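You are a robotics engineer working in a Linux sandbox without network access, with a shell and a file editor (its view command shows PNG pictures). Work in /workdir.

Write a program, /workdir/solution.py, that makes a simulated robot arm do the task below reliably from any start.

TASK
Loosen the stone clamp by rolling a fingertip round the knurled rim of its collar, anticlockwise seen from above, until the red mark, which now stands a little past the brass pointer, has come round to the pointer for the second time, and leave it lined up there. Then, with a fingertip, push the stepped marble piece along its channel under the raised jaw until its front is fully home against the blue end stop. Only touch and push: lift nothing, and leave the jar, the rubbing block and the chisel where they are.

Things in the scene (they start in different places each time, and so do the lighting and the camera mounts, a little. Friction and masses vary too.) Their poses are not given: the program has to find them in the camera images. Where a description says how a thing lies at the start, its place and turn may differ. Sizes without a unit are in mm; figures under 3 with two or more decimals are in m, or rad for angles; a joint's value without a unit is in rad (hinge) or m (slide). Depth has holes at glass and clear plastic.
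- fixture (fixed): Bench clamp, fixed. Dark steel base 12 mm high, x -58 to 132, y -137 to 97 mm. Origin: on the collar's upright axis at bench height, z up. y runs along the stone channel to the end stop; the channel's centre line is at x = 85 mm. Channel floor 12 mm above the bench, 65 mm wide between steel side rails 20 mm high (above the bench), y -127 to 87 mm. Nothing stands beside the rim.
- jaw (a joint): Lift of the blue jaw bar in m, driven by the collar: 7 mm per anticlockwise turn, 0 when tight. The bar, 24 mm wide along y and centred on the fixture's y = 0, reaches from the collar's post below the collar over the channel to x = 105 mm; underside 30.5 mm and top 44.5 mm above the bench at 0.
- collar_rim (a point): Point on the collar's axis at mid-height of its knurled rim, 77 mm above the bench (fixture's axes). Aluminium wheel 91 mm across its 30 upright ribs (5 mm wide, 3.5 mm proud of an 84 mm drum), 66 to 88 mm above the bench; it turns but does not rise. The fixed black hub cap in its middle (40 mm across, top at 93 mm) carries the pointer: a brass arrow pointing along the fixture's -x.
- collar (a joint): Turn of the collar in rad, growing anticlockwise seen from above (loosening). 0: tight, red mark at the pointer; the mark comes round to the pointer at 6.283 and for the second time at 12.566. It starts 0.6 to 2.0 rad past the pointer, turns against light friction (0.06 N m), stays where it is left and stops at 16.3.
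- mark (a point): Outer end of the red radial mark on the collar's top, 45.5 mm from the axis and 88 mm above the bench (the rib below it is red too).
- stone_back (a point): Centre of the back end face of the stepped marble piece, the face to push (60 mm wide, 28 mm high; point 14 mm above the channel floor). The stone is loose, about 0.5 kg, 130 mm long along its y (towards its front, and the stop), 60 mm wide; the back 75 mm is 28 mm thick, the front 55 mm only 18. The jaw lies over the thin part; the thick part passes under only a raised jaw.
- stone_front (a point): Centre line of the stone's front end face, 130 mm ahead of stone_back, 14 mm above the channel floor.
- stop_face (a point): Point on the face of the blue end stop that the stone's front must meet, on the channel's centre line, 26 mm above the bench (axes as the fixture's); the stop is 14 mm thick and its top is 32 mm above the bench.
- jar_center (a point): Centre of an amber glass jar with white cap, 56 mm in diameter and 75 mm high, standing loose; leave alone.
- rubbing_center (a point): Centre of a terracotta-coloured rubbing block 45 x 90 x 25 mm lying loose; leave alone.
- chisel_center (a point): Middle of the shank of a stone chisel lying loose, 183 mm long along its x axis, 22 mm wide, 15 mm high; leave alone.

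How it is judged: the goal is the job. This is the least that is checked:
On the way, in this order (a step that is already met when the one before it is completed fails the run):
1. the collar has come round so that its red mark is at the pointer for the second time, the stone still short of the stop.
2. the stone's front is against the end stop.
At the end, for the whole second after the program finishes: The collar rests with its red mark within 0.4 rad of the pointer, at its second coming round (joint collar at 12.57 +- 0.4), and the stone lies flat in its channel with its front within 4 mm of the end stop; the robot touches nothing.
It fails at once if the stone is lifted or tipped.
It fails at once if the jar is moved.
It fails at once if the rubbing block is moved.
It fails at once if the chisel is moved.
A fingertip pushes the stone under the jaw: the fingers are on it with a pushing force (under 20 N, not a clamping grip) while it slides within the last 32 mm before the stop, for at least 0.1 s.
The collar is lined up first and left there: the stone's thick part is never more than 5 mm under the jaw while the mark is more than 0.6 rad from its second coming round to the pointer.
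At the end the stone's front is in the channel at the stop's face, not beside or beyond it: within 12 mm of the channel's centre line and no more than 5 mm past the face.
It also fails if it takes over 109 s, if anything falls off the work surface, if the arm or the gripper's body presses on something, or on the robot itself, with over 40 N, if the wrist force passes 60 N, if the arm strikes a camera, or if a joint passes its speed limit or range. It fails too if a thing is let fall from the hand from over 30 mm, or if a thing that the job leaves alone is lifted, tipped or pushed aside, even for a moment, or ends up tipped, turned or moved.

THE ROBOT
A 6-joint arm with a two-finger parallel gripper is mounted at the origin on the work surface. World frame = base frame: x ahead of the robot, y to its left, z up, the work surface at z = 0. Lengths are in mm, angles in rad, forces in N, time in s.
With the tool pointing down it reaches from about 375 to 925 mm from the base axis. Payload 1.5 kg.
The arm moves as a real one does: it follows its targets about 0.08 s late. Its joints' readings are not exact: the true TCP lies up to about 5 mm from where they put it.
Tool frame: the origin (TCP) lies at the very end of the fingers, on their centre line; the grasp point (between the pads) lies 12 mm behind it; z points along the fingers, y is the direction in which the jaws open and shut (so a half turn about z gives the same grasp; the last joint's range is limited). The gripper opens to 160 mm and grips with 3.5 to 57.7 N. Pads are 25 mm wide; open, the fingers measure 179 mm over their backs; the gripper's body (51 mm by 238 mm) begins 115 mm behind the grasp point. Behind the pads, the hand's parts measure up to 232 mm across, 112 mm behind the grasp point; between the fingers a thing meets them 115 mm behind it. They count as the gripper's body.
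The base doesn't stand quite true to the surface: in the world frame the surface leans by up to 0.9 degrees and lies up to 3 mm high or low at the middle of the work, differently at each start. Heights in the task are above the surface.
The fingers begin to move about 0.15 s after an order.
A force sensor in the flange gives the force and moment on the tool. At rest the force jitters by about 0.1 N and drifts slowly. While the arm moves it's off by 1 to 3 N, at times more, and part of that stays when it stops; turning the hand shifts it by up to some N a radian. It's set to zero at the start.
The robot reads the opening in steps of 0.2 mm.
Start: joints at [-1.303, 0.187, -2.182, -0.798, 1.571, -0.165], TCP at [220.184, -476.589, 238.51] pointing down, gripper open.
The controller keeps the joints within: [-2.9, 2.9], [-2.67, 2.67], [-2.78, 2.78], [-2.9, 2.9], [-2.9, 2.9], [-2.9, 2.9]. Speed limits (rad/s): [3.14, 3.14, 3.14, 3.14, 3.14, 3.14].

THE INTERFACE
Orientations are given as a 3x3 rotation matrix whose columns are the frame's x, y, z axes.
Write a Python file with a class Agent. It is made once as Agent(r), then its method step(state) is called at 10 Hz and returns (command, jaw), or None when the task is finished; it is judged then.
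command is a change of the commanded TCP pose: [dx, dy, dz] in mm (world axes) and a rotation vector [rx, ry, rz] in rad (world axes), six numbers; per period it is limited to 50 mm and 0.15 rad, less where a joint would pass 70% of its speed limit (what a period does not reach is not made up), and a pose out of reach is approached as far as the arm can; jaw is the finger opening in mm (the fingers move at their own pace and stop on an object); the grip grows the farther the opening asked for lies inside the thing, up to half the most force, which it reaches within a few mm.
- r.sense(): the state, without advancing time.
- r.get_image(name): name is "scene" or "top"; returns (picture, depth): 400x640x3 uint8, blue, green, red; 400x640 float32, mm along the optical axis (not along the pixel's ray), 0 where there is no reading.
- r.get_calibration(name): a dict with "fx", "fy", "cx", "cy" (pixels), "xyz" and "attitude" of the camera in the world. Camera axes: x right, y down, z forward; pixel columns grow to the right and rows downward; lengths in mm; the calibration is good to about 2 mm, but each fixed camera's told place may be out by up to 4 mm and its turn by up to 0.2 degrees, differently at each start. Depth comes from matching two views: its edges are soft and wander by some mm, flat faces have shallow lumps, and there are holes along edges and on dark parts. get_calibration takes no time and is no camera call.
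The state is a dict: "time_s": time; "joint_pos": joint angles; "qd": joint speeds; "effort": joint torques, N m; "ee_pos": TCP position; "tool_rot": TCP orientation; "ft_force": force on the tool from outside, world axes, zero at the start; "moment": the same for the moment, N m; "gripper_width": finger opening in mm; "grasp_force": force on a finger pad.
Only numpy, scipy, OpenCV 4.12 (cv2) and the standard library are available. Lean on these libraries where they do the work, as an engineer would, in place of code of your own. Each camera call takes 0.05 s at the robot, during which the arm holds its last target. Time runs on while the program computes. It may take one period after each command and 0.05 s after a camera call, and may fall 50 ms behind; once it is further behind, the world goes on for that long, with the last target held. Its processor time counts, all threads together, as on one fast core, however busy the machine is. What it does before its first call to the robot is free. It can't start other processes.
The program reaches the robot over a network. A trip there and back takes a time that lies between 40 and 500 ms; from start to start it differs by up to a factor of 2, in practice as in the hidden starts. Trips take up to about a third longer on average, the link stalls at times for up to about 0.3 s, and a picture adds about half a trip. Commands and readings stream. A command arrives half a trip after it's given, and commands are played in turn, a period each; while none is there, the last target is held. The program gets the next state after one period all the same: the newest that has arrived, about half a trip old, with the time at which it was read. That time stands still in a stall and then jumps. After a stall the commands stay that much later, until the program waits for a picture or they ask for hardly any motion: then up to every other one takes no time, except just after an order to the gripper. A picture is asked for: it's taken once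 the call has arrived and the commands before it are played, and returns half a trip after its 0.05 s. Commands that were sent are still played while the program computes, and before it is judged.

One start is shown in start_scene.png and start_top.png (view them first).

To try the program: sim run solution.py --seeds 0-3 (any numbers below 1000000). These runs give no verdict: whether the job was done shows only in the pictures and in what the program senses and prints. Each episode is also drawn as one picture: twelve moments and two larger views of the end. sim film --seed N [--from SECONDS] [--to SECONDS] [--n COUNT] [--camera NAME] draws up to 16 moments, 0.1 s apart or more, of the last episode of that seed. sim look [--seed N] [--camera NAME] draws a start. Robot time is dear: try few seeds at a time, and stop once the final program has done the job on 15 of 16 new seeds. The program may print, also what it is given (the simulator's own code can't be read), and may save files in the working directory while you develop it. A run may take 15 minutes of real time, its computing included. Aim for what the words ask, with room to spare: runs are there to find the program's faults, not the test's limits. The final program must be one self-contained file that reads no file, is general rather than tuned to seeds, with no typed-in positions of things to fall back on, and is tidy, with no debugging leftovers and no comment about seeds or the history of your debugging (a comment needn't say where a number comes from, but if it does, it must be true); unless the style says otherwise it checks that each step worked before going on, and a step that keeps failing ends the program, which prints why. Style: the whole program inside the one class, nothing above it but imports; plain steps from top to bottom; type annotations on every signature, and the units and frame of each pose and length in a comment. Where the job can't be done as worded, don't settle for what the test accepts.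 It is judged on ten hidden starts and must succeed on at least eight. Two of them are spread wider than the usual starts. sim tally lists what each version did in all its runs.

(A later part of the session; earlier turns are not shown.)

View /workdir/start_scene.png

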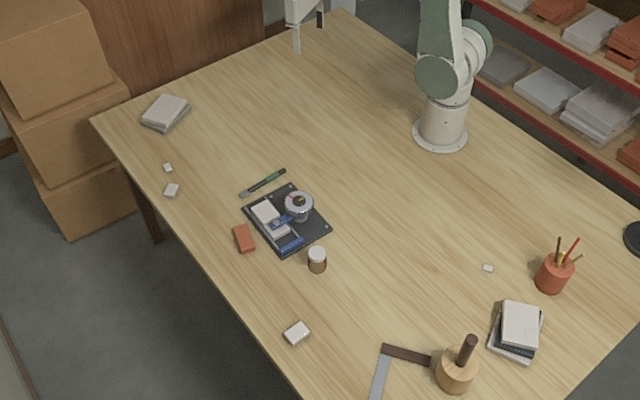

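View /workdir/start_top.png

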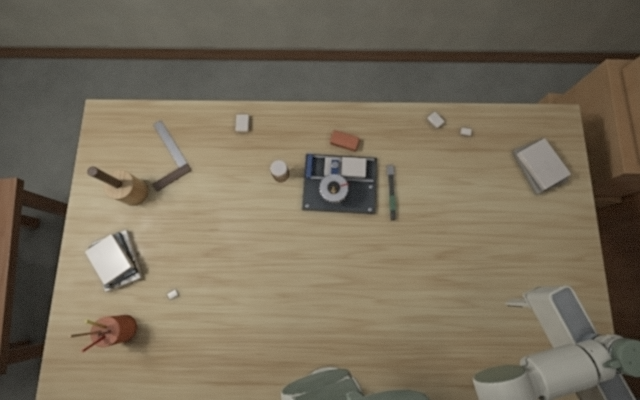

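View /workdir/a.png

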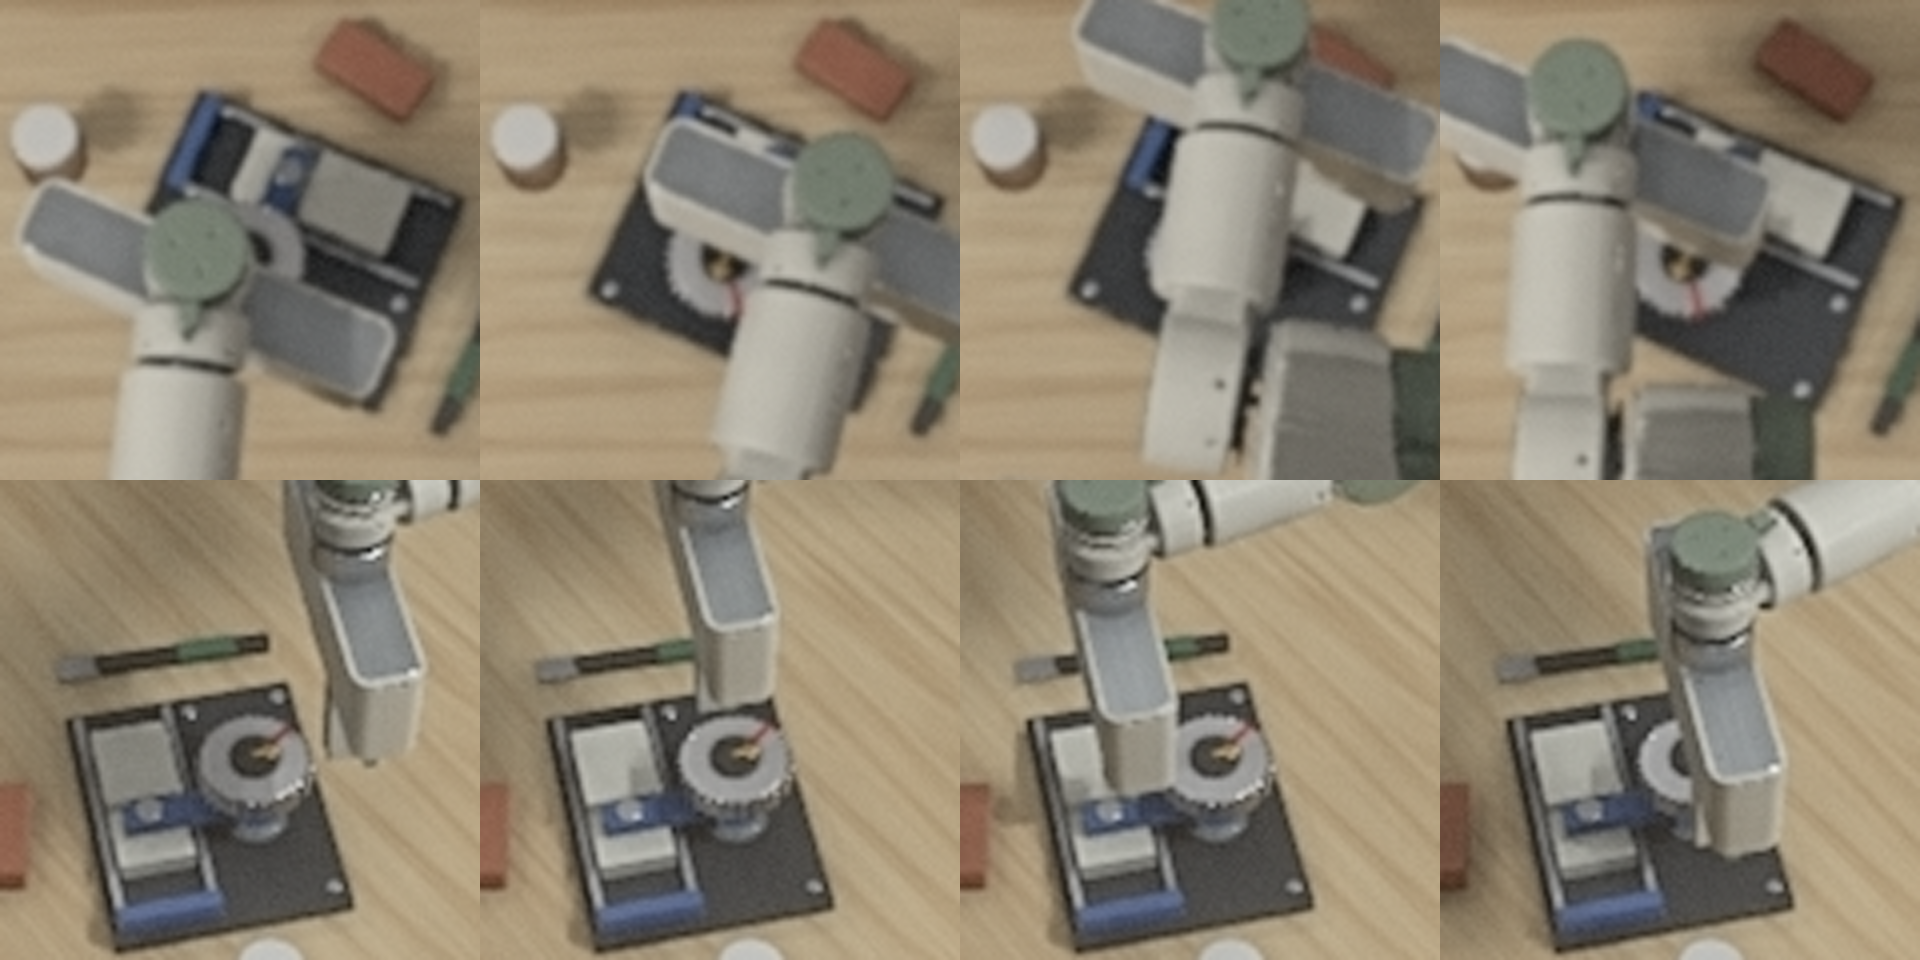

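```bash
cd /workdir; cat > an.py <<'E'
import pickle,numpy as np,cv2
np.set_printoptions(precision=2,suppress=True,linewidth=200)
log,pics,pose=pickle.load(open('data/e575.pkl','rb'))
a=pose[2]; F=np.array([[np.cos(a),-np.sin(a),0],[np.sin(a),np.cos(a),0],[0,0,1]]); o=np.r_[pose[:2],0]
off=np.array([3.87,-4.45,4.9]); m0=np.array([-.1,.24,.04])
for i,(t,st,p,R) in enumerate(log):
    m=st['moment']@F-m0
    if 140<i<441 and np.linalg.norm(m)>.12: print(i,t,((p-o)@F+off),(st['ee_pos']-o)@F,st['ft_force']@F-[-6,-3.8,-.4],np.array([-m[1],m[0]])/.25)
print(log[300][1]['tool_rot'], log[300][1]['joint_pos'])
E
python3 an.py
```

```bash
cd /workdir; sim film --seed 0 --from 0 --to 3 --n 6 --camera top; sim look --seed 0 --camera side
```

```text
195 +x [-54.53  -4.45  81.58] [-56.55  -4.48  81.36] [-1.81 -0.02  1.29] [-1.4  -0.24]
196 +x [-54.13  -4.45  81.58] [-56.47  -4.44  81.26] [-3.67 -0.35  3.24] [-3.01 -0.5 ]
197 +x [-53.73  -4.45  81.58] [-56.4   -4.43  81.13] [-5.72 -0.95  5.55] [-5.41 -0.97]
198 +x [-53.73  -4.45  81.58] [-56.34  -4.39  81.04] [-7.93 -1.12  7.16] [-7.06 -1.25]
199 +x [-53.73  -4.45  81.58] [-56.3   -4.22  80.96] [-9.14 -1.48  8.81] [-8.58 -1.31]
200 +x [-53.73  -4.45  81.58] [-56.24  -3.89  80.94] [-11.13  -1.29  10.65] [-10.26  -1.29]
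201 +x [-53.73  -4.45  81.58] [-56.23  -3.56  80.9 ] [-12.49  -1.35  11.93] [-11.69  -1.15]
202 +x [-53.73  -4.45  81.58] [-56.24  -3.49  80.91] [-12.13  -1.46  12.25] [-11.71  -1.07]
203 +x [-53.73  -4.45  81.58] [-56.25  -3.52  80.9 ] [-12.57  -1.28  11.98] [-11.69  -1.1 ]
204 +x [-53.89  -4.45  81.58] [-56.23  -3.51  80.91] [-12.52  -1.32  12.36] [-11.69  -1.1 ]
205 +x [-54.35  -4.45  81.58] [-56.23  -3.51  80.91] [-12.44  -0.83  12.34] [-11.69  -1.06]
206 +x [-55.06  -4.45  81.58] [-56.24  -3.53  80.9 ] [-12.4   -1.16  12.29] [-11.66  -1.06]
207 +x [-55.98  -4.45  81.58] [-56.22  -3.52  80.9 ] [-12.38  -0.86  11.99] [-11.69  -1.08]
208 +x [-57.07  -4.45  81.58] [-56.23  -3.5   80.9 ] [-12.42  -1.14  11.9 ] [-11.73  -1.04]
209 +x [-58.29  -4.45  81.58] [-56.24  -3.52  80.9 ] [-11.92  -1.2   11.87] [-11.3   -0.95]
210 +x [-59.59  -4.45  81.58] [-56.33  -3.53  80.94] [-9.21  0.15  9.53] [-8.51 -0.  ]
211 +x [-60.93  -4.45  81.58] [-56.43  -3.54  81.04] [-5.12  1.72  4.28] [-4.31  1.43]
212 +x [-62.27  -4.45  81.58] [-56.51  -4.04  81.13] [-1.11  2.14  0.43] [-1.08  1.52]
232 +x [-68.13 -71.46  80.98] [-68.22 -53.36  80.93] [ 0.04 -1.69  0.09] [ 0.1  -0.66]
302 +y [  3.87 -54.05  80.69] [  3.79 -56.79  80.57] [ 0.1  -1.11  0.68] [-0.19 -0.77]
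303 +y [  3.87 -53.65  80.69] [  3.77 -56.75  80.55] [-0.87 -2.03  1.28] [-0.72 -1.76]
304 +y [  3.87 -53.25  80.69] [  3.8  -56.72  80.54] [-0.98 -3.38  2.38] [-1.29 -2.79]
305 +y [  3.87 -52.85  80.69] [  3.85 -56.68  80.55] [-1.46 -4.54  2.44] [-1.55 -3.96]
306 +y [  3.87 -52.45  80.69] [  3.96 -56.68  80.56] [-1.86 -5.77  2.98] [-1.68 -5.28]
307 +y [  3.87 -52.05  80.69] [  4.04 -56.63  80.56] [-1.43 -6.79  3.45] [-1.71 -6.21]
308 +y [  3.87 -51.65  80.69] [  4.14 -56.65  80.58] [-1.57 -7.78  3.44] [-1.76 -6.95]
309 +y [  3.87 -51.25  80.69] [  4.19 -56.64  80.58] [-1.54 -8.05  3.64] [-1.85 -7.54]
310 +y [  3.87 -51.25  80.69] [  4.3  -56.63  80.61] [-1.78 -8.64  4.13] [-1.9  -8.13]
311 +y [  3.87 -51.25  80.69] [  4.36 -56.64  80.59] [-1.75 -9.28  4.11] [-1.92 -8.69]
312 +y [  3.87 -51.25  80.69] [  4.44 -56.62  80.6 ] [ -2.27 -10.01   4.52] [-2.04 -9.31]
313 +y [  3.87 -51.25  80.69] [  4.51 -56.63  80.61] [ -2.08 -10.42   4.59] [-2.05 -9.9 ]
314 +y [  3.87 -51.25  80.69] [  4.6  -56.63  80.64] [ -2.23 -11.23   4.87] [ -2.12 -10.56]
315 +y [  3.87 -51.25  80.69] [  4.66 -56.63  80.66] [ -1.77 -11.76   4.72] [ -2.13 -11.05]
316 +y [  3.87 -51.37  80.69] [  4.66 -56.63  80.63] [ -1.65 -11.76   4.49] [ -2.12 -11.03]
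317 +y [  3.87 -51.7   80.69] [  4.67 -56.62  80.64] [ -1.65 -11.64   5.1 ] [ -2.13 -11.01]
318 +y [  3.87 -52.24  80.69] [  4.66 -56.63  80.64] [ -1.98 -12.     4.75] [ -2.13 -11.01]
319 +y [  3.87 -52.95  80.69] [  4.66 -56.62  80.63] [ -1.96 -11.77   4.78] [ -2.11 -11.05]
320 +y [  3.87 -53.82  80.69] [  4.67 -56.62  80.64] [ -1.78 -11.95   4.92] [ -2.11 -11.03]
321 +y [  3.87 -54.83  80.69] [  4.67 -56.63  80.63] [ -1.65 -12.04   4.78] [ -2.07 -11.03]
322 +y [  3.87 -55.95  80.69] [  4.67 -56.61  80.62] [ -1.88 -11.78   4.92] [ -2.09 -10.74]
323 +y [  3.87 -57.16  80.69] [  4.73 -56.63  80.62] [-1.89 -9.87  4.56] [-1.89 -9.46]
324 +y [  3.87 -58.45  80.69] [  4.71 -56.66  80.6 ] [-1.03 -8.76  3.89] [-1.19 -8.12]
325 +y [  3.87 -59.79  80.69] [  4.71 -56.67  80.59] [-0.37 -7.14  2.67] [-0.34 -6.41]
326 +y [  3.87 -61.16  80.69] [  4.66 -56.7   80.55] [ 0.67 -5.34  1.93] [ 0.35 -4.77]
327 +y [  3.87 -62.54  80.69] [  4.56 -56.73  80.53] [ 1.01 -3.19  1.7 ] [ 1.06 -2.76]
328 +y [  3.87 -63.91  80.69] [  3.75 -56.84  80.3 ] [ 0.2  -1.06  0.51] [ 0.38 -0.4 ]
429 -x [57.07 -4.45 83.01] [58.69 -4.45 82.97] [ 0.6  -0.16 -0.72] [0.63 0.01]
430 -x [56.67 -4.45 83.01] [58.65 -4.5  83.21] [ 1.18 -0.27 -0.2 ] [1.13 0.  ]
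431 -x [56.27 -4.45 83.01] [58.58 -4.51 83.44] [ 2.64  0.07 -0.82] [2.33 0.2 ]
432 -x [55.87 -4.45 83.01] [58.52 -4.52 83.72] [ 3.33 -0.01 -0.16] [3.29 0.14]
433 -x [55.47 -4.45 83.01] [58.42 -4.5  83.94] [ 4.84  0.82 -0.45] [4.61 0.3 ]
434 -x [55.07 -4.45 83.01] [58.35 -4.53 84.18] [ 6.9   0.03 -0.9 ] [6.38 0.58]
435 -x [54.67 -4.45 83.01] [58.33 -4.63 84.42] [ 6.61  0.3  -0.46] [6.38 0.17]
436 -x [54.27 -4.45 83.01] [58.31 -4.77 84.69] [ 7.86 -1.3  -0.94] [7.61 0.38]
437 -x [53.87 -4.45 83.01] [58.27 -4.86 84.92] [ 7.75  0.45 -0.4 ] [ 7.78 -0.03]
438 -x [53.87 -4.45 83.01] [58.25 -5.05 85.16] [ 9.01 -1.12 -0.78] [ 8.59 -0.03]
439 -x [53.87 -4.45 83.01] [58.14 -5.03 85.25] [10.61  0.45 -2.94] [10.79  0.43]
440 -x [53.87 -4.45 83.01] [58.11 -5.09 85.44] [12.01  0.19 -3.43] [11.61  0.62]
[[ 0.91 -0.42  0.01]
 [-0.42 -0.91 -0.01]
 [ 0.01  0.   -1.  ]] [-0.26  0.65 -2.23 -1.32  1.57  0.17]
```

```text
picture: /workdir/pics/part_0_0.png
refused: cameras: scene, top
```

View /workdir/pics/part_0_0.png

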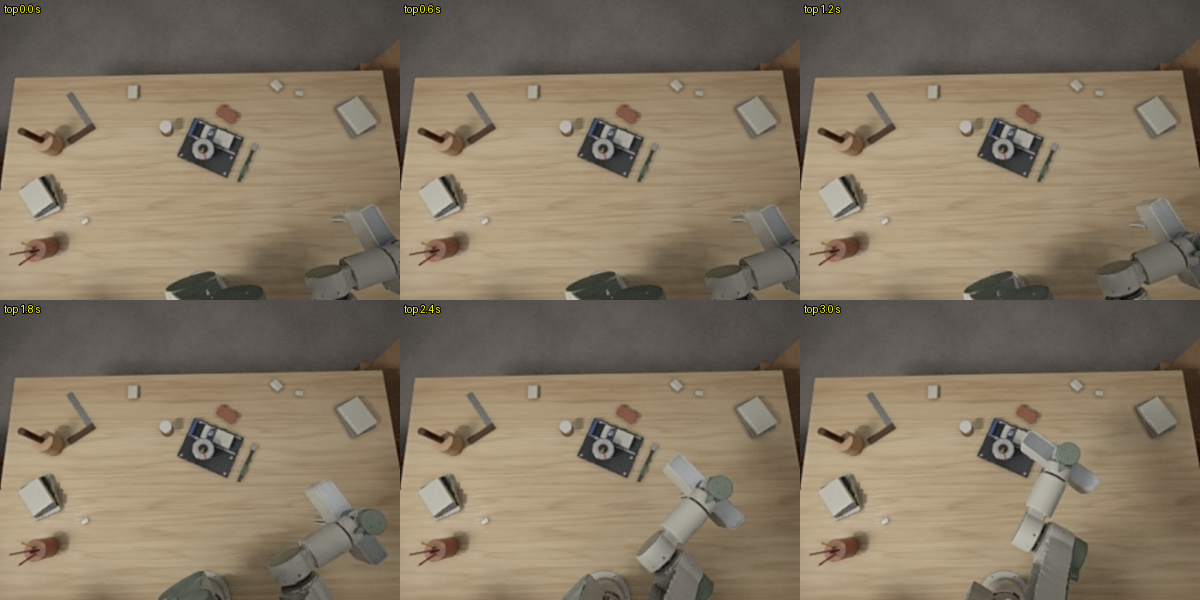

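```bash
cd /workdir; cat > solution.py <<'E'
from collections.abc import Callable, Generator
from typing import Any

import cv2
import numpy as np
from scipy import ndimage, optimize
from scipy.spatial.transform import Rotation


class Agent:
    """Rolls a fingertip round the clamp's collar, then pushes the stone home.

    Lengths are in mm, angles in rad, forces in N and times in s. Frames:
      world    the robot's base, z up
      fixture  origin on the collar's axis at bench height, y along the channel, z up
      wheel    the fixture frame turned about z until its x points at the scene camera
    A frame is held as a 4x4 matrix that takes its points into the world.
    """

    Steps = Generator[tuple[np.ndarray, float], None, Any]  # one (command, jaw) per period

    # The clamp: mm, fixture frame.
    BASE_X, BASE_Y = (-58.0, 132.0), (-137.0, 97.0)
    CHANNEL_X = 85.0
    RIM_RADIUS, WHEEL_TOP, HUB_TOP = 45.5, 88.0, 93.0
    STONE_LENGTH, STONE_TOP = 130.0, 40.0
    STOP_THICKNESS, STOP_TOP = 14.0, 32.0
    GOAL = 4 * np.pi  # rad of the collar: the mark at the pointer for the second time

    # The hand: mm, tool frame.
    TIP_HALF = np.array([12.5, 9.75])  # half the shut fingertips' size along x and y
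    SENSOR_LEVER = 250.0  # from the fingertips up to the force sensor

    # The fingertips' heights: mm, fixture frame.
    TRAVEL_Z, ROLL_Z, PUSH_Z = 115.0, 74.0, 24.0
    CLEARANCE = 13.0  # mm kept from a thing whose place is known from the cameras alone
    PRESS = 3.0  # mm by which the target lies inside the rim; the arm's give makes the force
    PERIOD = 0.1  # s

    def __init__(self, r: Any) -> None:
        self.robot = r
        self.state = r.sense()
        self.pos = np.array(self.state["ee_pos"])  # commanded TCP position: mm, world
        self.rot = np.array(self.state["tool_rot"])  # commanded TCP orientation: world
        self.rest = self.state  # the last reading at rest and out of contact
        self.views: dict[str, np.ndarray] = {}  # the fixture frame as each camera sees it
        self.fixture = np.eye(4)  # the fixture frame as the arm's readings put it
        self.wheel = np.eye(4)  # the wheel frame, likewise
        self.steps = self.job()

    def step(self, state: dict) -> tuple[np.ndarray, float] | None:
        self.state = state
        try:
            return next(self.steps, None)
        except RuntimeError as why:
            print(f"Stopped at {state['time_s']:.1f} s: {why}")
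            return None

    # ---------------------------------------------------------------- the job

    def job(self) -> Steps:
        self.find_clamp()
        back_y, stop_y = self.see_stone()  # mm, fixture frame
        angle = self.see_collar(np.pi / 2)  # it starts within the first half turn
        if angle is None:
            raise RuntimeError("the red mark is not in sight")
        yield from self.swing_over()
        yield from self.feel_collar()
        yield from self.turn_collar(angle)
        yield from self.push_stone(back_y, stop_y)
        print(f"Done at {self.state['time_s']:.1f} s: the mark is lined up and the stone is home.")

    def swing_over(self) -> Steps:
        """Swing round the robot's base to above the collar, shutting the fingers on the way."""
        above = self.world(self.wheel, [0, 0, self.HUB_TOP + 50])
        start, end = (np.array([np.hypot(p[0], p[1]), np.arctan2(p[1], p[0]), p[2]])
                      for p in (self.pos, above))  # radius mm, bearing rad, height mm: world

        def arc(u: float) -> np.ndarray:
            radius, bearing, height = start + (end - start) * u
            return np.array([radius * np.cos(bearing), radius * np.sin(bearing), height])

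        yield from self.follow(arc, 3.0, self.upright(self.wheel))
        yield from self.go(above, self.upright(self.wheel))

    def feel_collar(self) -> Steps:
        """Touch the hub cap and two sides of the rim, and move the frames to where they are felt."""
        for axis, side, size in ((2, 1, self.HUB_TOP),
                                 (0, 1, self.RIM_RADIUS + self.TIP_HALF[0]),
                                 (1, -1, self.RIM_RADIUS + self.TIP_HALF[1])):
            outward = side * np.eye(3)[axis]  # wheel frame
            contact = size * outward + [0, 0, 0 if axis == 2 else self.ROLL_Z]  # TCP: mm, wheel frame
            start = self.world(self.wheel, contact + self.CLEARANCE * outward)
            yield from (self.go(start) if axis == 2 else self.hop(start))
            normal = self.wheel[:3, :3] @ outward  # world
            felt = yield from self.press(-normal, 2.2 * self.CLEARANCE, 1.5, 1.3 if axis == 2 else 2.5)
            if felt is None:
                raise RuntimeError("the collar is not where the cameras show it")
            shift = normal * (normal @ (felt - self.world(self.wheel, contact)))  # mm, world
            self.wheel[:3, 3] += shift
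            self.fixture[:3, 3] += shift
            yield from self.glide(felt + 6 * normal)

    def turn_collar(self, angle: float) -> Steps:
        """Roll the collar from this angle to the goal, checking the mark after every stretch."""
        for _ in range(3):
            # Start so as to end on the far side from the scene camera, where the hand hides nothing.
            along = self.track_length() / 2 - (self.GOAL - angle) * self.RIM_RADIUS  # mm along the track
            depth = self.PRESS
            yield from self.hop(self.track(along, -5.0))
            yield from self.glide(self.track(along, depth), speed=10.0)
            slips = 0
            while abs(self.GOAL - angle) > 0.07:
                left = self.GOAL - angle
                turn = left if abs(left) < 0.8 else np.clip(left - 0.4, -2.4, 2.4)
                yield from self.roll(along, turn * self.RIM_RADIUS, depth)
                along += turn * self.RIM_RADIUS
                seen = self.see_collar(angle + turn)
                if seen is not None and abs(seen - angle - turn) > 0.05 + 0.3 * abs(turn):
                    slips += 1
                    depth += 0.7
                    if slips > 4:
                        raise RuntimeError("the fingertip keeps slipping on the rim")
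                angle = angle + turn if seen is None else seen
            yield from self.glide(self.track(along, -6.0), speed=15.0)
            seen = self.see_collar(angle)
            if seen is None:
                yield from self.hop(self.world(self.wheel, [-70, 0, self.TRAVEL_Z]))
                seen = self.see_collar(angle)
            if seen is None:
                raise RuntimeError("the red mark is not in sight after turning")
            angle = seen
            if abs(self.GOAL - angle) < 0.15:
                print(f"The collar stands at {angle:.2f} rad.")
                return
        raise RuntimeError(f"the mark will not stay at the pointer (collar at {angle:.2f} rad)")

    def roll(self, along: float, length: float, depth: float) -> Steps:
        """Roll `length` mm anticlockwise along the track from `along` mm, pressing `depth` mm in."""
        def path(u: float) -> np.ndarray:
            return self.track(along + length * u, depth)

        yield from self.follow(path, 0.4 + abs(length) / 32.0, self.rot)
        yield from self.hold(2)

    def push_stone(self, back_y: float, stop_y: float) -> Steps:
        """Push the stone's back (at back_y) until its front meets the stop (at stop_y): mm, fixture frame."""
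        forward = self.fixture[:3, 1]  # world
        home_y = stop_y - self.STONE_LENGTH  # of the stone's back

        def tip(y: float, z: float) -> np.ndarray:
            """The TCP (mm, world) with the finger's pushing face at this y and z of the fixture frame."""
            return self.world(self.fixture, [self.CHANNEL_X, y - self.TIP_HALF[1], z])

        for _ in range(2):
            yield from self.hop(tip(back_y - 10, self.PUSH_Z), self.upright(self.fixture))
            yield from self.press(forward, home_y - back_y + 10 + 8, 8.0, 5.0)
            yield from self.hold(3)
            short = forward @ (tip(home_y, self.PUSH_Z) - self.state["ee_pos"])  # mm
            yield from self.glide(self.pos - 14 * forward, speed=30.0)
            yield from self.hop(self.world(self.wheel, [-90, -90, self.TRAVEL_Z + 40]))
            back_y, _ = self.see_stone()
            print(f"Gap to the stop: {short:.1f} mm as felt, {home_y - back_y:.1f} mm as seen.")
            if abs(short) < 3.5 and abs(home_y - back_y) < 3.5:
                return
        raise RuntimeError("the stone does not reach the end stop")

    # ---------------------------------------------------------------- the fingertip's track

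    def track_table(self) -> tuple[np.ndarray, np.ndarray]:
        """The TCP's way once round the rim for a hand that does not turn: a rounded rectangle.

        Returns distances along it (mm, 0 near the middle of the +x side) and rows of
        x, y (mm) and the outward normal's x, y in the wheel frame.
        """
        bearings = (np.arange(361) + 0.5) * np.pi / 180
        normals = np.c_[np.cos(bearings), np.sin(bearings)]
        points = self.RIM_RADIUS * normals + self.TIP_HALF * np.sign(normals)
        lengths = np.linalg.norm(np.diff(points, axis=0), axis=1)
        return self.TIP_HALF[1] + np.r_[0, np.cumsum(lengths)], np.c_[points, normals]

    def track_length(self) -> float:
        """The track's length in mm."""
        return float(np.ptp(self.track_table()[0]))

    def track(self, along: float, depth: float) -> np.ndarray:
        """The TCP (mm, world) `along` mm round the track and `depth` mm inside it."""
        distances, rows = self.track_table()
        x, y, nx, ny = (np.interp(along, distances[:-1], column, period=np.ptp(distances))
                        for column in rows[:-1].T)
        return self.world(self.wheel, [x - depth * nx, y - depth * ny, self.ROLL_Z])

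    # ---------------------------------------------------------------- motion

    def command(self, pos: np.ndarray, rot: np.ndarray) -> tuple[np.ndarray, float]:
        """One period's order to this TCP pose (mm, world), with the fingers shut."""
        if np.linalg.norm(self.state["ft_force"] - self.rest["ft_force"]) > 40:
            raise RuntimeError("the hand has run into something")
        change = np.r_[pos - self.pos, Rotation.from_matrix(rot @ self.rot.T).as_rotvec()]
        self.pos, self.rot = pos, rot
        return change, 0.0

    def hold(self, periods: int) -> Steps:
        for _ in range(periods):
            yield self.command(self.pos, self.rot)

    def follow(self, path: Callable[[float], np.ndarray], seconds: float, rot: np.ndarray) -> Steps:
        """Ease along path(0..1) (mm, world) while turning the hand to rot (world)."""
        start = self.rot
        turn = Rotation.from_matrix(rot @ start.T).as_rotvec()
        periods = int(np.ceil(max(seconds, np.linalg.norm(turn) / 0.75) / self.PERIOD))
        for t in np.linspace(0, 1, periods + 1)[1:]:
            u = t * t * (3 - 2 * t)
            yield self.command(path(u), Rotation.from_rotvec(turn * u).as_matrix() @ start)

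    def glide(self, pos: np.ndarray, rot: np.ndarray | None = None, speed: float = 130.0) -> Steps:
        """Move straight to a TCP pose (mm, world) at about `speed` mm/s, without waiting for the arm."""
        start = self.pos

        def line(u: float) -> np.ndarray:
            return start + (pos - start) * u

        yield from self.follow(line, 0.2 + np.linalg.norm(pos - start) / speed, self.rot if rot is None else rot)

    def go(self, pos: np.ndarray, rot: np.ndarray | None = None) -> Steps:
        """Move straight to a free TCP pose (mm, world), wait until the arm rests there, and zero the force."""
        rot = self.rot if rot is None else rot
        for _ in range(3):
            yield from self.glide(pos, rot)
            still = self.state  # the reading since which the arm has not moved
            while self.state["time_s"] - still["time_s"] < 0.8:
                yield from self.hold(1)
                if np.linalg.norm(self.state["ee_pos"] - still["ee_pos"]) > 0.25:
                    still = self.state
                elif self.state["time_s"] > still["time_s"] and np.linalg.norm(self.state["ee_pos"] - pos) < 0.8:
                    self.rest = self.state
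                    return
            # At rest somewhere else: the controller's target is where the arm stands.
            self.pos, self.rot = np.array(self.state["ee_pos"]), np.array(self.state["tool_rot"])
        raise RuntimeError(f"the arm does not reach {np.round(pos)}")

    def hop(self, pos: np.ndarray, rot: np.ndarray | None = None) -> Steps:
        """Go to a free TCP pose (mm, world) over the top of the clamp."""
        height = self.fixture[2, 3] + self.TRAVEL_Z  # mm, world
        yield from self.glide(np.r_[self.pos[:2], max(height, self.pos[2])])
        yield from self.glide(np.r_[pos[:2], max(height, pos[2])], rot)
        yield from self.go(pos)

    def resistance(self, direction: np.ndarray) -> float:
        """The force (N) on the fingertips against a level or upright direction (unit vector, world)."""
        moment = self.state["moment"] - self.rest["moment"]  # far steadier sideways than the force reading
        sideways = np.array([-moment[1], moment[0]]) * 1000 / self.SENSOR_LEVER
        return float(-direction @ np.r_[sideways, self.state["ft_force"][2] - self.rest["ft_force"][2]])

    def press(self, direction: np.ndarray, reach: float, force: float, lead: float) -> Steps:
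        """Advance along a unit vector (world), `reach` mm at most, until `force` N resists.

        The target is never more than `lead` mm ahead of the last reading, which bounds the force
        however late that reading is. Returns the TCP there (mm, world), or None if nothing resisted.
        """
        start, origin = self.pos, self.state["ee_pos"]
        deadline = self.state["time_s"] + 3.0 + reach / lead
        sent = 0.0  # mm
        while self.state["time_s"] < deadline:
            come = direction @ (self.state["ee_pos"] - origin)  # mm
            if self.resistance(direction) > force:
                return np.array(self.state["ee_pos"])
            if come > reach:
                break
            sent = max(sent, min(sent + lead / 4, come + lead))
            yield self.command(start + sent * direction, self.rot)
        return None

    # ---------------------------------------------------------------- vision

    def find_clamp(self) -> None:
        """Find the fixture frame in both cameras, and from it the wheel frame."""
        for camera in ("top", "scene"):
            picture, depth = self.robot.get_image(camera)
            grey = cv2.cvtColor(picture, cv2.COLOR_BGR2GRAY).astype(np.float32)
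            bench, tops = self.see_bench(camera, depth)
            fits = [self.fit_clamp(camera, grey, bench, top) for top in tops]
            if not fits:
                raise RuntimeError(f"the {camera} camera shows nothing as high as the collar")
            self.views[camera] = fits[np.argmax([contrast for contrast, _ in fits])][1]
        top, scene = self.views.values()
        if np.linalg.norm(top[:2, 3] - scene[:2, 3]) > 25 or top[:3, 0] @ scene[:3, 0] < np.cos(0.1):
            raise RuntimeError("the cameras disagree about where the clamp is")
        self.fixture[:3, :3] = Rotation.from_matrix([top[:3, :3], scene[:3, :3]]).mean().as_matrix()
        self.fixture[:3, 3] = (top[:3, 3] + scene[:3, 3]) / 2
        eye = np.linalg.solve(self.fixture, np.r_[self.robot.get_calibration("scene")["xyz"], 1])  # mm, fixture
        self.wheel = self.fixture.copy()
        self.wheel[:3, :3] = self.fixture[:3, :3] @ Rotation.from_euler("z", np.arctan2(eye[1], eye[0])).as_matrix()

    def see_bench(self, camera: str, depth: np.ndarray) -> tuple[np.ndarray, list[np.ndarray]]:
        """The bench as a, b, c of z = a x + b y + c, and the x, y of collar-high things on it: mm, world."""
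        cal = self.robot.get_calibration(camera)
        row, col = np.indices(depth.shape)
        rays = np.dstack([(col - cal["cx"]) / cal["fx"], (row - cal["cy"]) / cal["fy"], np.ones(depth.shape)])
        cloud = (rays * depth[..., None]) @ cal["attitude"].T + cal["xyz"]  # mm, world
        radius = np.hypot(cloud[..., 0], cloud[..., 1])
        near = (depth > 0) & (radius > 250) & (radius < 925)
        low = cloud[near & (np.abs(cloud[..., 2]) < 30)][::15]

        def misfit(plane: np.ndarray) -> np.ndarray:
            return low[:, :2] @ plane[:2] + plane[2] - low[:, 2]

        bench = optimize.least_squares(misfit, np.zeros(3), loss="cauchy", f_scale=3, x_scale=[1e-3, 1e-3, 1]).x
        height = cloud[..., 2] - cloud[..., :2] @ bench[:2] - bench[2]
        labels, _ = ndimage.label(near & (np.abs(height - self.WHEEL_TOP) < 18))
        large = np.flatnonzero(np.bincount(labels.ravel())[1:] > 150) + 1
        return bench, [cloud[labels == label][:, :2].mean(axis=0) for label in large]

    def fit_clamp(self, camera: str, grey: np.ndarray, bench: np.ndarray, xy: np.ndarray) -> tuple[float, np.ndarray]:
        """Fit the wheel and the base's outline near xy (mm, world): the outline's contrast and the fixture frame."""
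        tilt = Rotation.from_rotvec([bench[1], -bench[0], 0]).as_matrix()

        def frame(x: float, y: float, yaw: float) -> np.ndarray:
            result = np.eye(4)
            result[:3, :3] = tilt @ Rotation.from_euler("z", yaw).as_matrix()
            result[:3, 3] = x, y, bench @ [x, y, 1]
            return result

        def outline(margin: float) -> np.ndarray:
            """Points `margin` mm outside the base's edge: mm, fixture frame."""
            (x0, x1), (y0, y1) = np.array([self.BASE_X, self.BASE_Y]) + [-margin, margin]
            corners = np.array([[x0, y0, 8], [x1, y0, 8], [x1, y1, 8], [x0, y1, 8]])
            return np.linspace(corners, np.roll(corners, 1, axis=0), 30, endpoint=False).reshape(-1, 3)

        def darkness(pose: np.ndarray, bright: np.ndarray, dark: np.ndarray) -> float:
            """Least at the x, y (mm, world) and yaw that put these fixture points on bright and on dark."""
            values = self.sample(camera, grey, self.world(frame(*pose), np.stack([bright, dark])))
            return float(values[1].mean() - values[0].mean())

        def refine(pose: np.ndarray, bright: np.ndarray, dark: np.ndarray) -> optimize.OptimizeResult:
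            simplex = pose + np.vstack([np.zeros(3), np.diag([4, 4, 0.03])])
            return optimize.minimize(darkness, pose, (bright, dark), method="Nelder-Mead",
                                     options={"initial_simplex": simplex, "xatol": 0.1, "fatol": 0.02})

        # The wheel's face is bright between the black hub cap and the dark base.
        face = np.vstack([self.ring(24, self.WHEEL_TOP), self.ring(39, self.WHEEL_TOP)])
        surround = np.vstack([self.ring(16, self.HUB_TOP), self.ring(51, self.WHEEL_TOP)])
        x, y, _ = refine(np.r_[xy, 0], face, surround).x
        poses = np.array([[x, y, yaw] for yaw in np.arange(-np.pi, np.pi, 0.05)])
        outside, inside = outline(7), outline(-7)
        rough = poses[np.argmin([darkness(pose, outside, inside) for pose in poses])]
        base = refine(rough, outline(3), outline(-3))
        return -base.fun, frame(x, y, base.x[2])

    def see_collar(self, expected: float) -> float | None:
        """The collar's angle (rad) within half a turn of the expected one, or None if the mark is hidden."""
        for camera in ("scene", "top"):
            blue, green, red = cv2.split(self.robot.get_image(camera)[0].astype(np.float32))
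            redness = (red - green - np.maximum(green - blue, 0)) / ((red + green + blue) / 3 + 10)  # brass is not red
            rings = np.stack([self.ring(radius, self.WHEEL_TOP) for radius in (28, 32, 36, 40, 43)])
            profile = self.sample(camera, redness, self.world(self.views[camera], rings)).mean(axis=0)
            profile = ndimage.gaussian_filter1d(profile - np.median(profile), 1.5, mode="wrap")
            peak = int(np.argmax(profile))
            if profile[peak] > max(0.08, 2 * np.roll(profile, -peak)[12:-12].max()):
                angle = 2 * np.pi * peak / len(profile) - np.pi  # the pointer lies along -x
                return expected + (angle - expected + np.pi) % (2 * np.pi) - np.pi
        return None

    def see_stone(self) -> tuple[float, float]:
        """The y of the stone's back and of the stop's face: mm, fixture frame."""
        blue, green, red = cv2.split(self.robot.get_image("scene")[0].astype(np.float32))
        ys = np.arange(self.BASE_Y[0] + 5, self.BASE_Y[1], 0.5)

        def profile(image: np.ndarray, z: float) -> np.ndarray:
            x, y = np.meshgrid(self.CHANNEL_X + np.linspace(-12, 20, 12), ys)
            points = np.dstack([x, y, np.full(x.shape, z)])
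            return self.sample("scene", image, self.world(self.views["scene"], points)).mean(axis=1)

        rise = ndimage.gaussian_filter1d(profile(green, self.STONE_TOP), 3, order=1)
        back_y = ys[np.argmax(np.where(ys < -30, rise, 0))]
        blueness = ndimage.gaussian_filter1d(profile(blue - red, self.STOP_TOP), 3, order=1)
        stop_y = ys[np.argmax(np.where(ys > 40, blueness, 0))]
        return float(back_y), float(stop_y)

    def sample(self, camera: str, image: np.ndarray, points: np.ndarray) -> np.ndarray:
        """A one-channel image's values where the camera sees these points (mm, world)."""
        cal = self.robot.get_calibration(camera)
        x, y, z = np.moveaxis((points - cal["xyz"]) @ cal["attitude"], -1, 0)  # mm, camera frame
        pixels = [y / z * cal["fy"] + cal["cy"], x / z * cal["fx"] + cal["cx"]]
        return ndimage.map_coordinates(image, pixels, order=1, mode="nearest")

    # ---------------------------------------------------------------- geometry

    @staticmethod
    def world(frame: np.ndarray, points: np.ndarray | list[float]) -> np.ndarray:
        """Points given in a frame (mm), in the world (mm)."""
        return np.asarray(points) @ frame[:3, :3].T + frame[:3, 3]

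    @staticmethod
    def ring(radius: float, z: float) -> np.ndarray:
        """Points anticlockwise from +x round the collar's axis: mm, fixture frame."""
        bearings = np.linspace(0, 2 * np.pi, 180, endpoint=False)
        return np.c_[radius * np.cos(bearings), radius * np.sin(bearings), np.full(180, z)]

    @staticmethod
    def upright(frame: np.ndarray) -> np.ndarray:
        """The tool orientation (world) pointing down a frame's z, with x along its x, away from the robot."""
        side = np.copysign(1, frame[:2, 0] @ frame[:2, 3])
        return frame[:3, :3] @ np.diag([side, -side, -1])
E
cat > off.py <<'E'
import pickle,glob,time,numpy as np,sys
from solution import Agent
np.set_printoptions(precision=2,suppress=True,linewidth=200)
class R:
    def __init__(s,d): s.d=d; s.k=0
    def sense(s): return s.d['state']
    def get_image(s,n): return s.d[n][s.k]
    def get_calibration(s,n): return s.d[n+'_cal']
for f in sorted(glob.glob('data/g*.pkl')):
    r=R(pickle.load(open(f,'rb')))
    for r.k in (0,1):
        a=Agent(r); t=time.time(); a.find_clamp()
        print(f,a.fixture[:3,3],'%.3f'%np.arctan2(a.fixture[1,0],a.fixture[0,0]),a.see_stone(),a.see_collar(1.5),'%.2f'%(time.time()-t))
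E
python3 off.py
python3 - <<'E'
import pickle,numpy as np
log,pics,pose=pickle.load(open('/workdir/data/e575.pkl','rb'))
print('grasp',max(s['grasp_force'] for _,s,_,_ in log))
for _,s,_,_ in log[::25]: print(np.hypot(*s['ee_pos'][:2]).round(),s['ee_pos'][2].round(),s['joint_pos'].round(2))
from scipy.optimize import least_squares
Q=np.array([s['joint_pos'] for _,s,_,_ in log]);P=np.array([s['ee_pos'] for _,s,_,_ in log])
r=P[:,0]*np.cos(Q[:,0])+P[:,1]*np.sin(Q[:,0]); print('lat',(-P[:,0]*np.sin(Q[:,0])+P[:,1]*np.cos(Q[:,0])).mean())
def fk(k,q2,q3): return k[0]*np.sin(q2)+k[1]*np.sin(q2-q3)+k[2], k[0]*np.cos(q2)+k[1]*np.cos(q2-q3)+k[3]
m=np.arange(len(Q))>12
o=least_squares(lambda k:np.r_[(fk(k,Q[:,1],Q[:,2])[0]-r)[m],(fk(k,Q[:,1],Q[:,2])[1]-P[:,2])[m]],[400,400,100,0],loss='cauchy'); print(o.x,np.median(abs(o.fun)))
for q2 in np.arange(-.2,1,.1): print(round(q2,1),np.round(fk(o.x,q2,-2.78)))
E
```

```text
data/g0_31610.pkl [461.41  49.5   -7.95] 0.079 (-104.0, 74.0) 0.6283185307179586 0.56
data/g0_31610.pkl [461.74  49.82  -7.89] 0.078 (-104.5, 74.0) 0.6283185307179586 0.62
data/g1_32644.pkl [538.6   50.82  -3.53] 0.405 (-103.0, 74.5) 1.6406094968746698 0.45
data/g1_32644.pkl [538.65  50.71  -3.47] 0.405 (-103.0, 74.5) 1.6406094968746698 0.58
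data/g2_32664.pkl [572.59  -4.77   7.06] -0.438 (-95.5, 73.5) 0.6981317007977319 0.57
data/g2_32664.pkl [572.56  -4.84   6.84] -0.435 (-95.5, 73.5) 0.6632251157578448 0.50
data/g3_31776.pkl [584.33 -69.    -3.23] -0.367 (-99.0, 73.5) 1.1170107212763707 0.53
data/g3_31776.pkl [584.29 -68.92  -3.27] -0.364 (-99.5, 72.5) 1.1170107212763707 0.55
data/g4_32273.pkl [467.66  13.49   4.56] -0.381 (-104.0, 72.5) 1.5707963267948966 0.57
data/g4_32273.pkl [467.36  13.45   4.36] -0.380 (-104.0, 72.5) 1.5707963267948966 0.55
data/g5_32055.pkl [444.19 114.68   3.45] -0.192 (-103.5, 74.0) 1.3613568165555767 0.53
data/g5_32055.pkl [444.13 114.62   3.34] -0.191 (-104.0, 74.0) 1.3613568165555767 0.61
grasp 12.019130943481287
519.0 234.0 [-1.3   0.19 -2.19 -0.79  1.57 -0.17]
484.0 220.0 [-0.55  0.14 -2.33 -0.91  1.57  0.13]
578.0 143.0 [-0.17  0.5  -2.14 -1.08  1.56  0.26]
578.0 111.0 [-0.17  0.58 -2.16 -1.18  1.56  0.26]
578.0 101.0 [-0.17  0.61 -2.16 -1.21  1.56  0.26]
577.0 106.0 [-0.17  0.59 -2.16 -1.2   1.56  0.26]
513.0 107.0 [-0.13  0.53 -2.36 -1.33  1.56  0.3 ]
516.0 81.0 [-0.13  0.61 -2.36 -1.41  1.56  0.3 ]
523.0 81.0 [-0.14  0.62 -2.33 -1.39  1.57  0.29]
510.0 82.0 [-0.14  0.61 -2.37 -1.43  1.56  0.29]
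546.0 80.0 [-0.29  0.64 -2.26 -1.34  1.57  0.15]
555.0 81.0 [-0.28  0.64 -2.24 -1.32  1.57  0.15]
559.0 81.0 [-0.26  0.65 -2.23 -1.32  1.57  0.17]
560.0 81.0 [-0.26  0.65 -2.22 -1.31  1.56  0.18]
554.0 118.0 [-0.29  0.54 -2.23 -1.21  1.57  0.14]
644.0 88.0 [-0.2   0.71 -1.95 -1.11  1.57  0.23]
639.0 83.0 [-0.2   0.72 -1.97 -1.13  1.57  0.24]
630.0 83.0 [-0.19  0.71 -2.   -1.15  1.57  0.24]
627.0 86.0 [-0.19  0.7  -2.01 -1.17  1.56  0.24]
650.0 83.0 [-0.18  0.73 -1.93 -1.11  1.56  0.26]
608.0 82.0 [-0.06  0.69 -2.07 -1.2   1.56  0.37]
605.0 82.0 [-0.07  0.69 -2.08 -1.21  1.56  0.36]
602.0 82.0 [-0.08  0.68 -2.09 -1.22  1.58  0.35]
lat 84.80584251031749
[421.0251584  333.56593926 209.77126172  66.26387628] 0.0901552657122906
-0.2 [304. 197.]
-0.1 [316. 187.]
0.0 [328. 175.]
0.1 [338. 163.]
0.2 [347. 150.]
0.3 [355. 136.]
0.4 [361. 121.]
0.5 [366. 105.]
0.6 [369.  90.]
0.7 [370.  74.]
0.8 [370.  58.]
0.9 [369.  42.]
```

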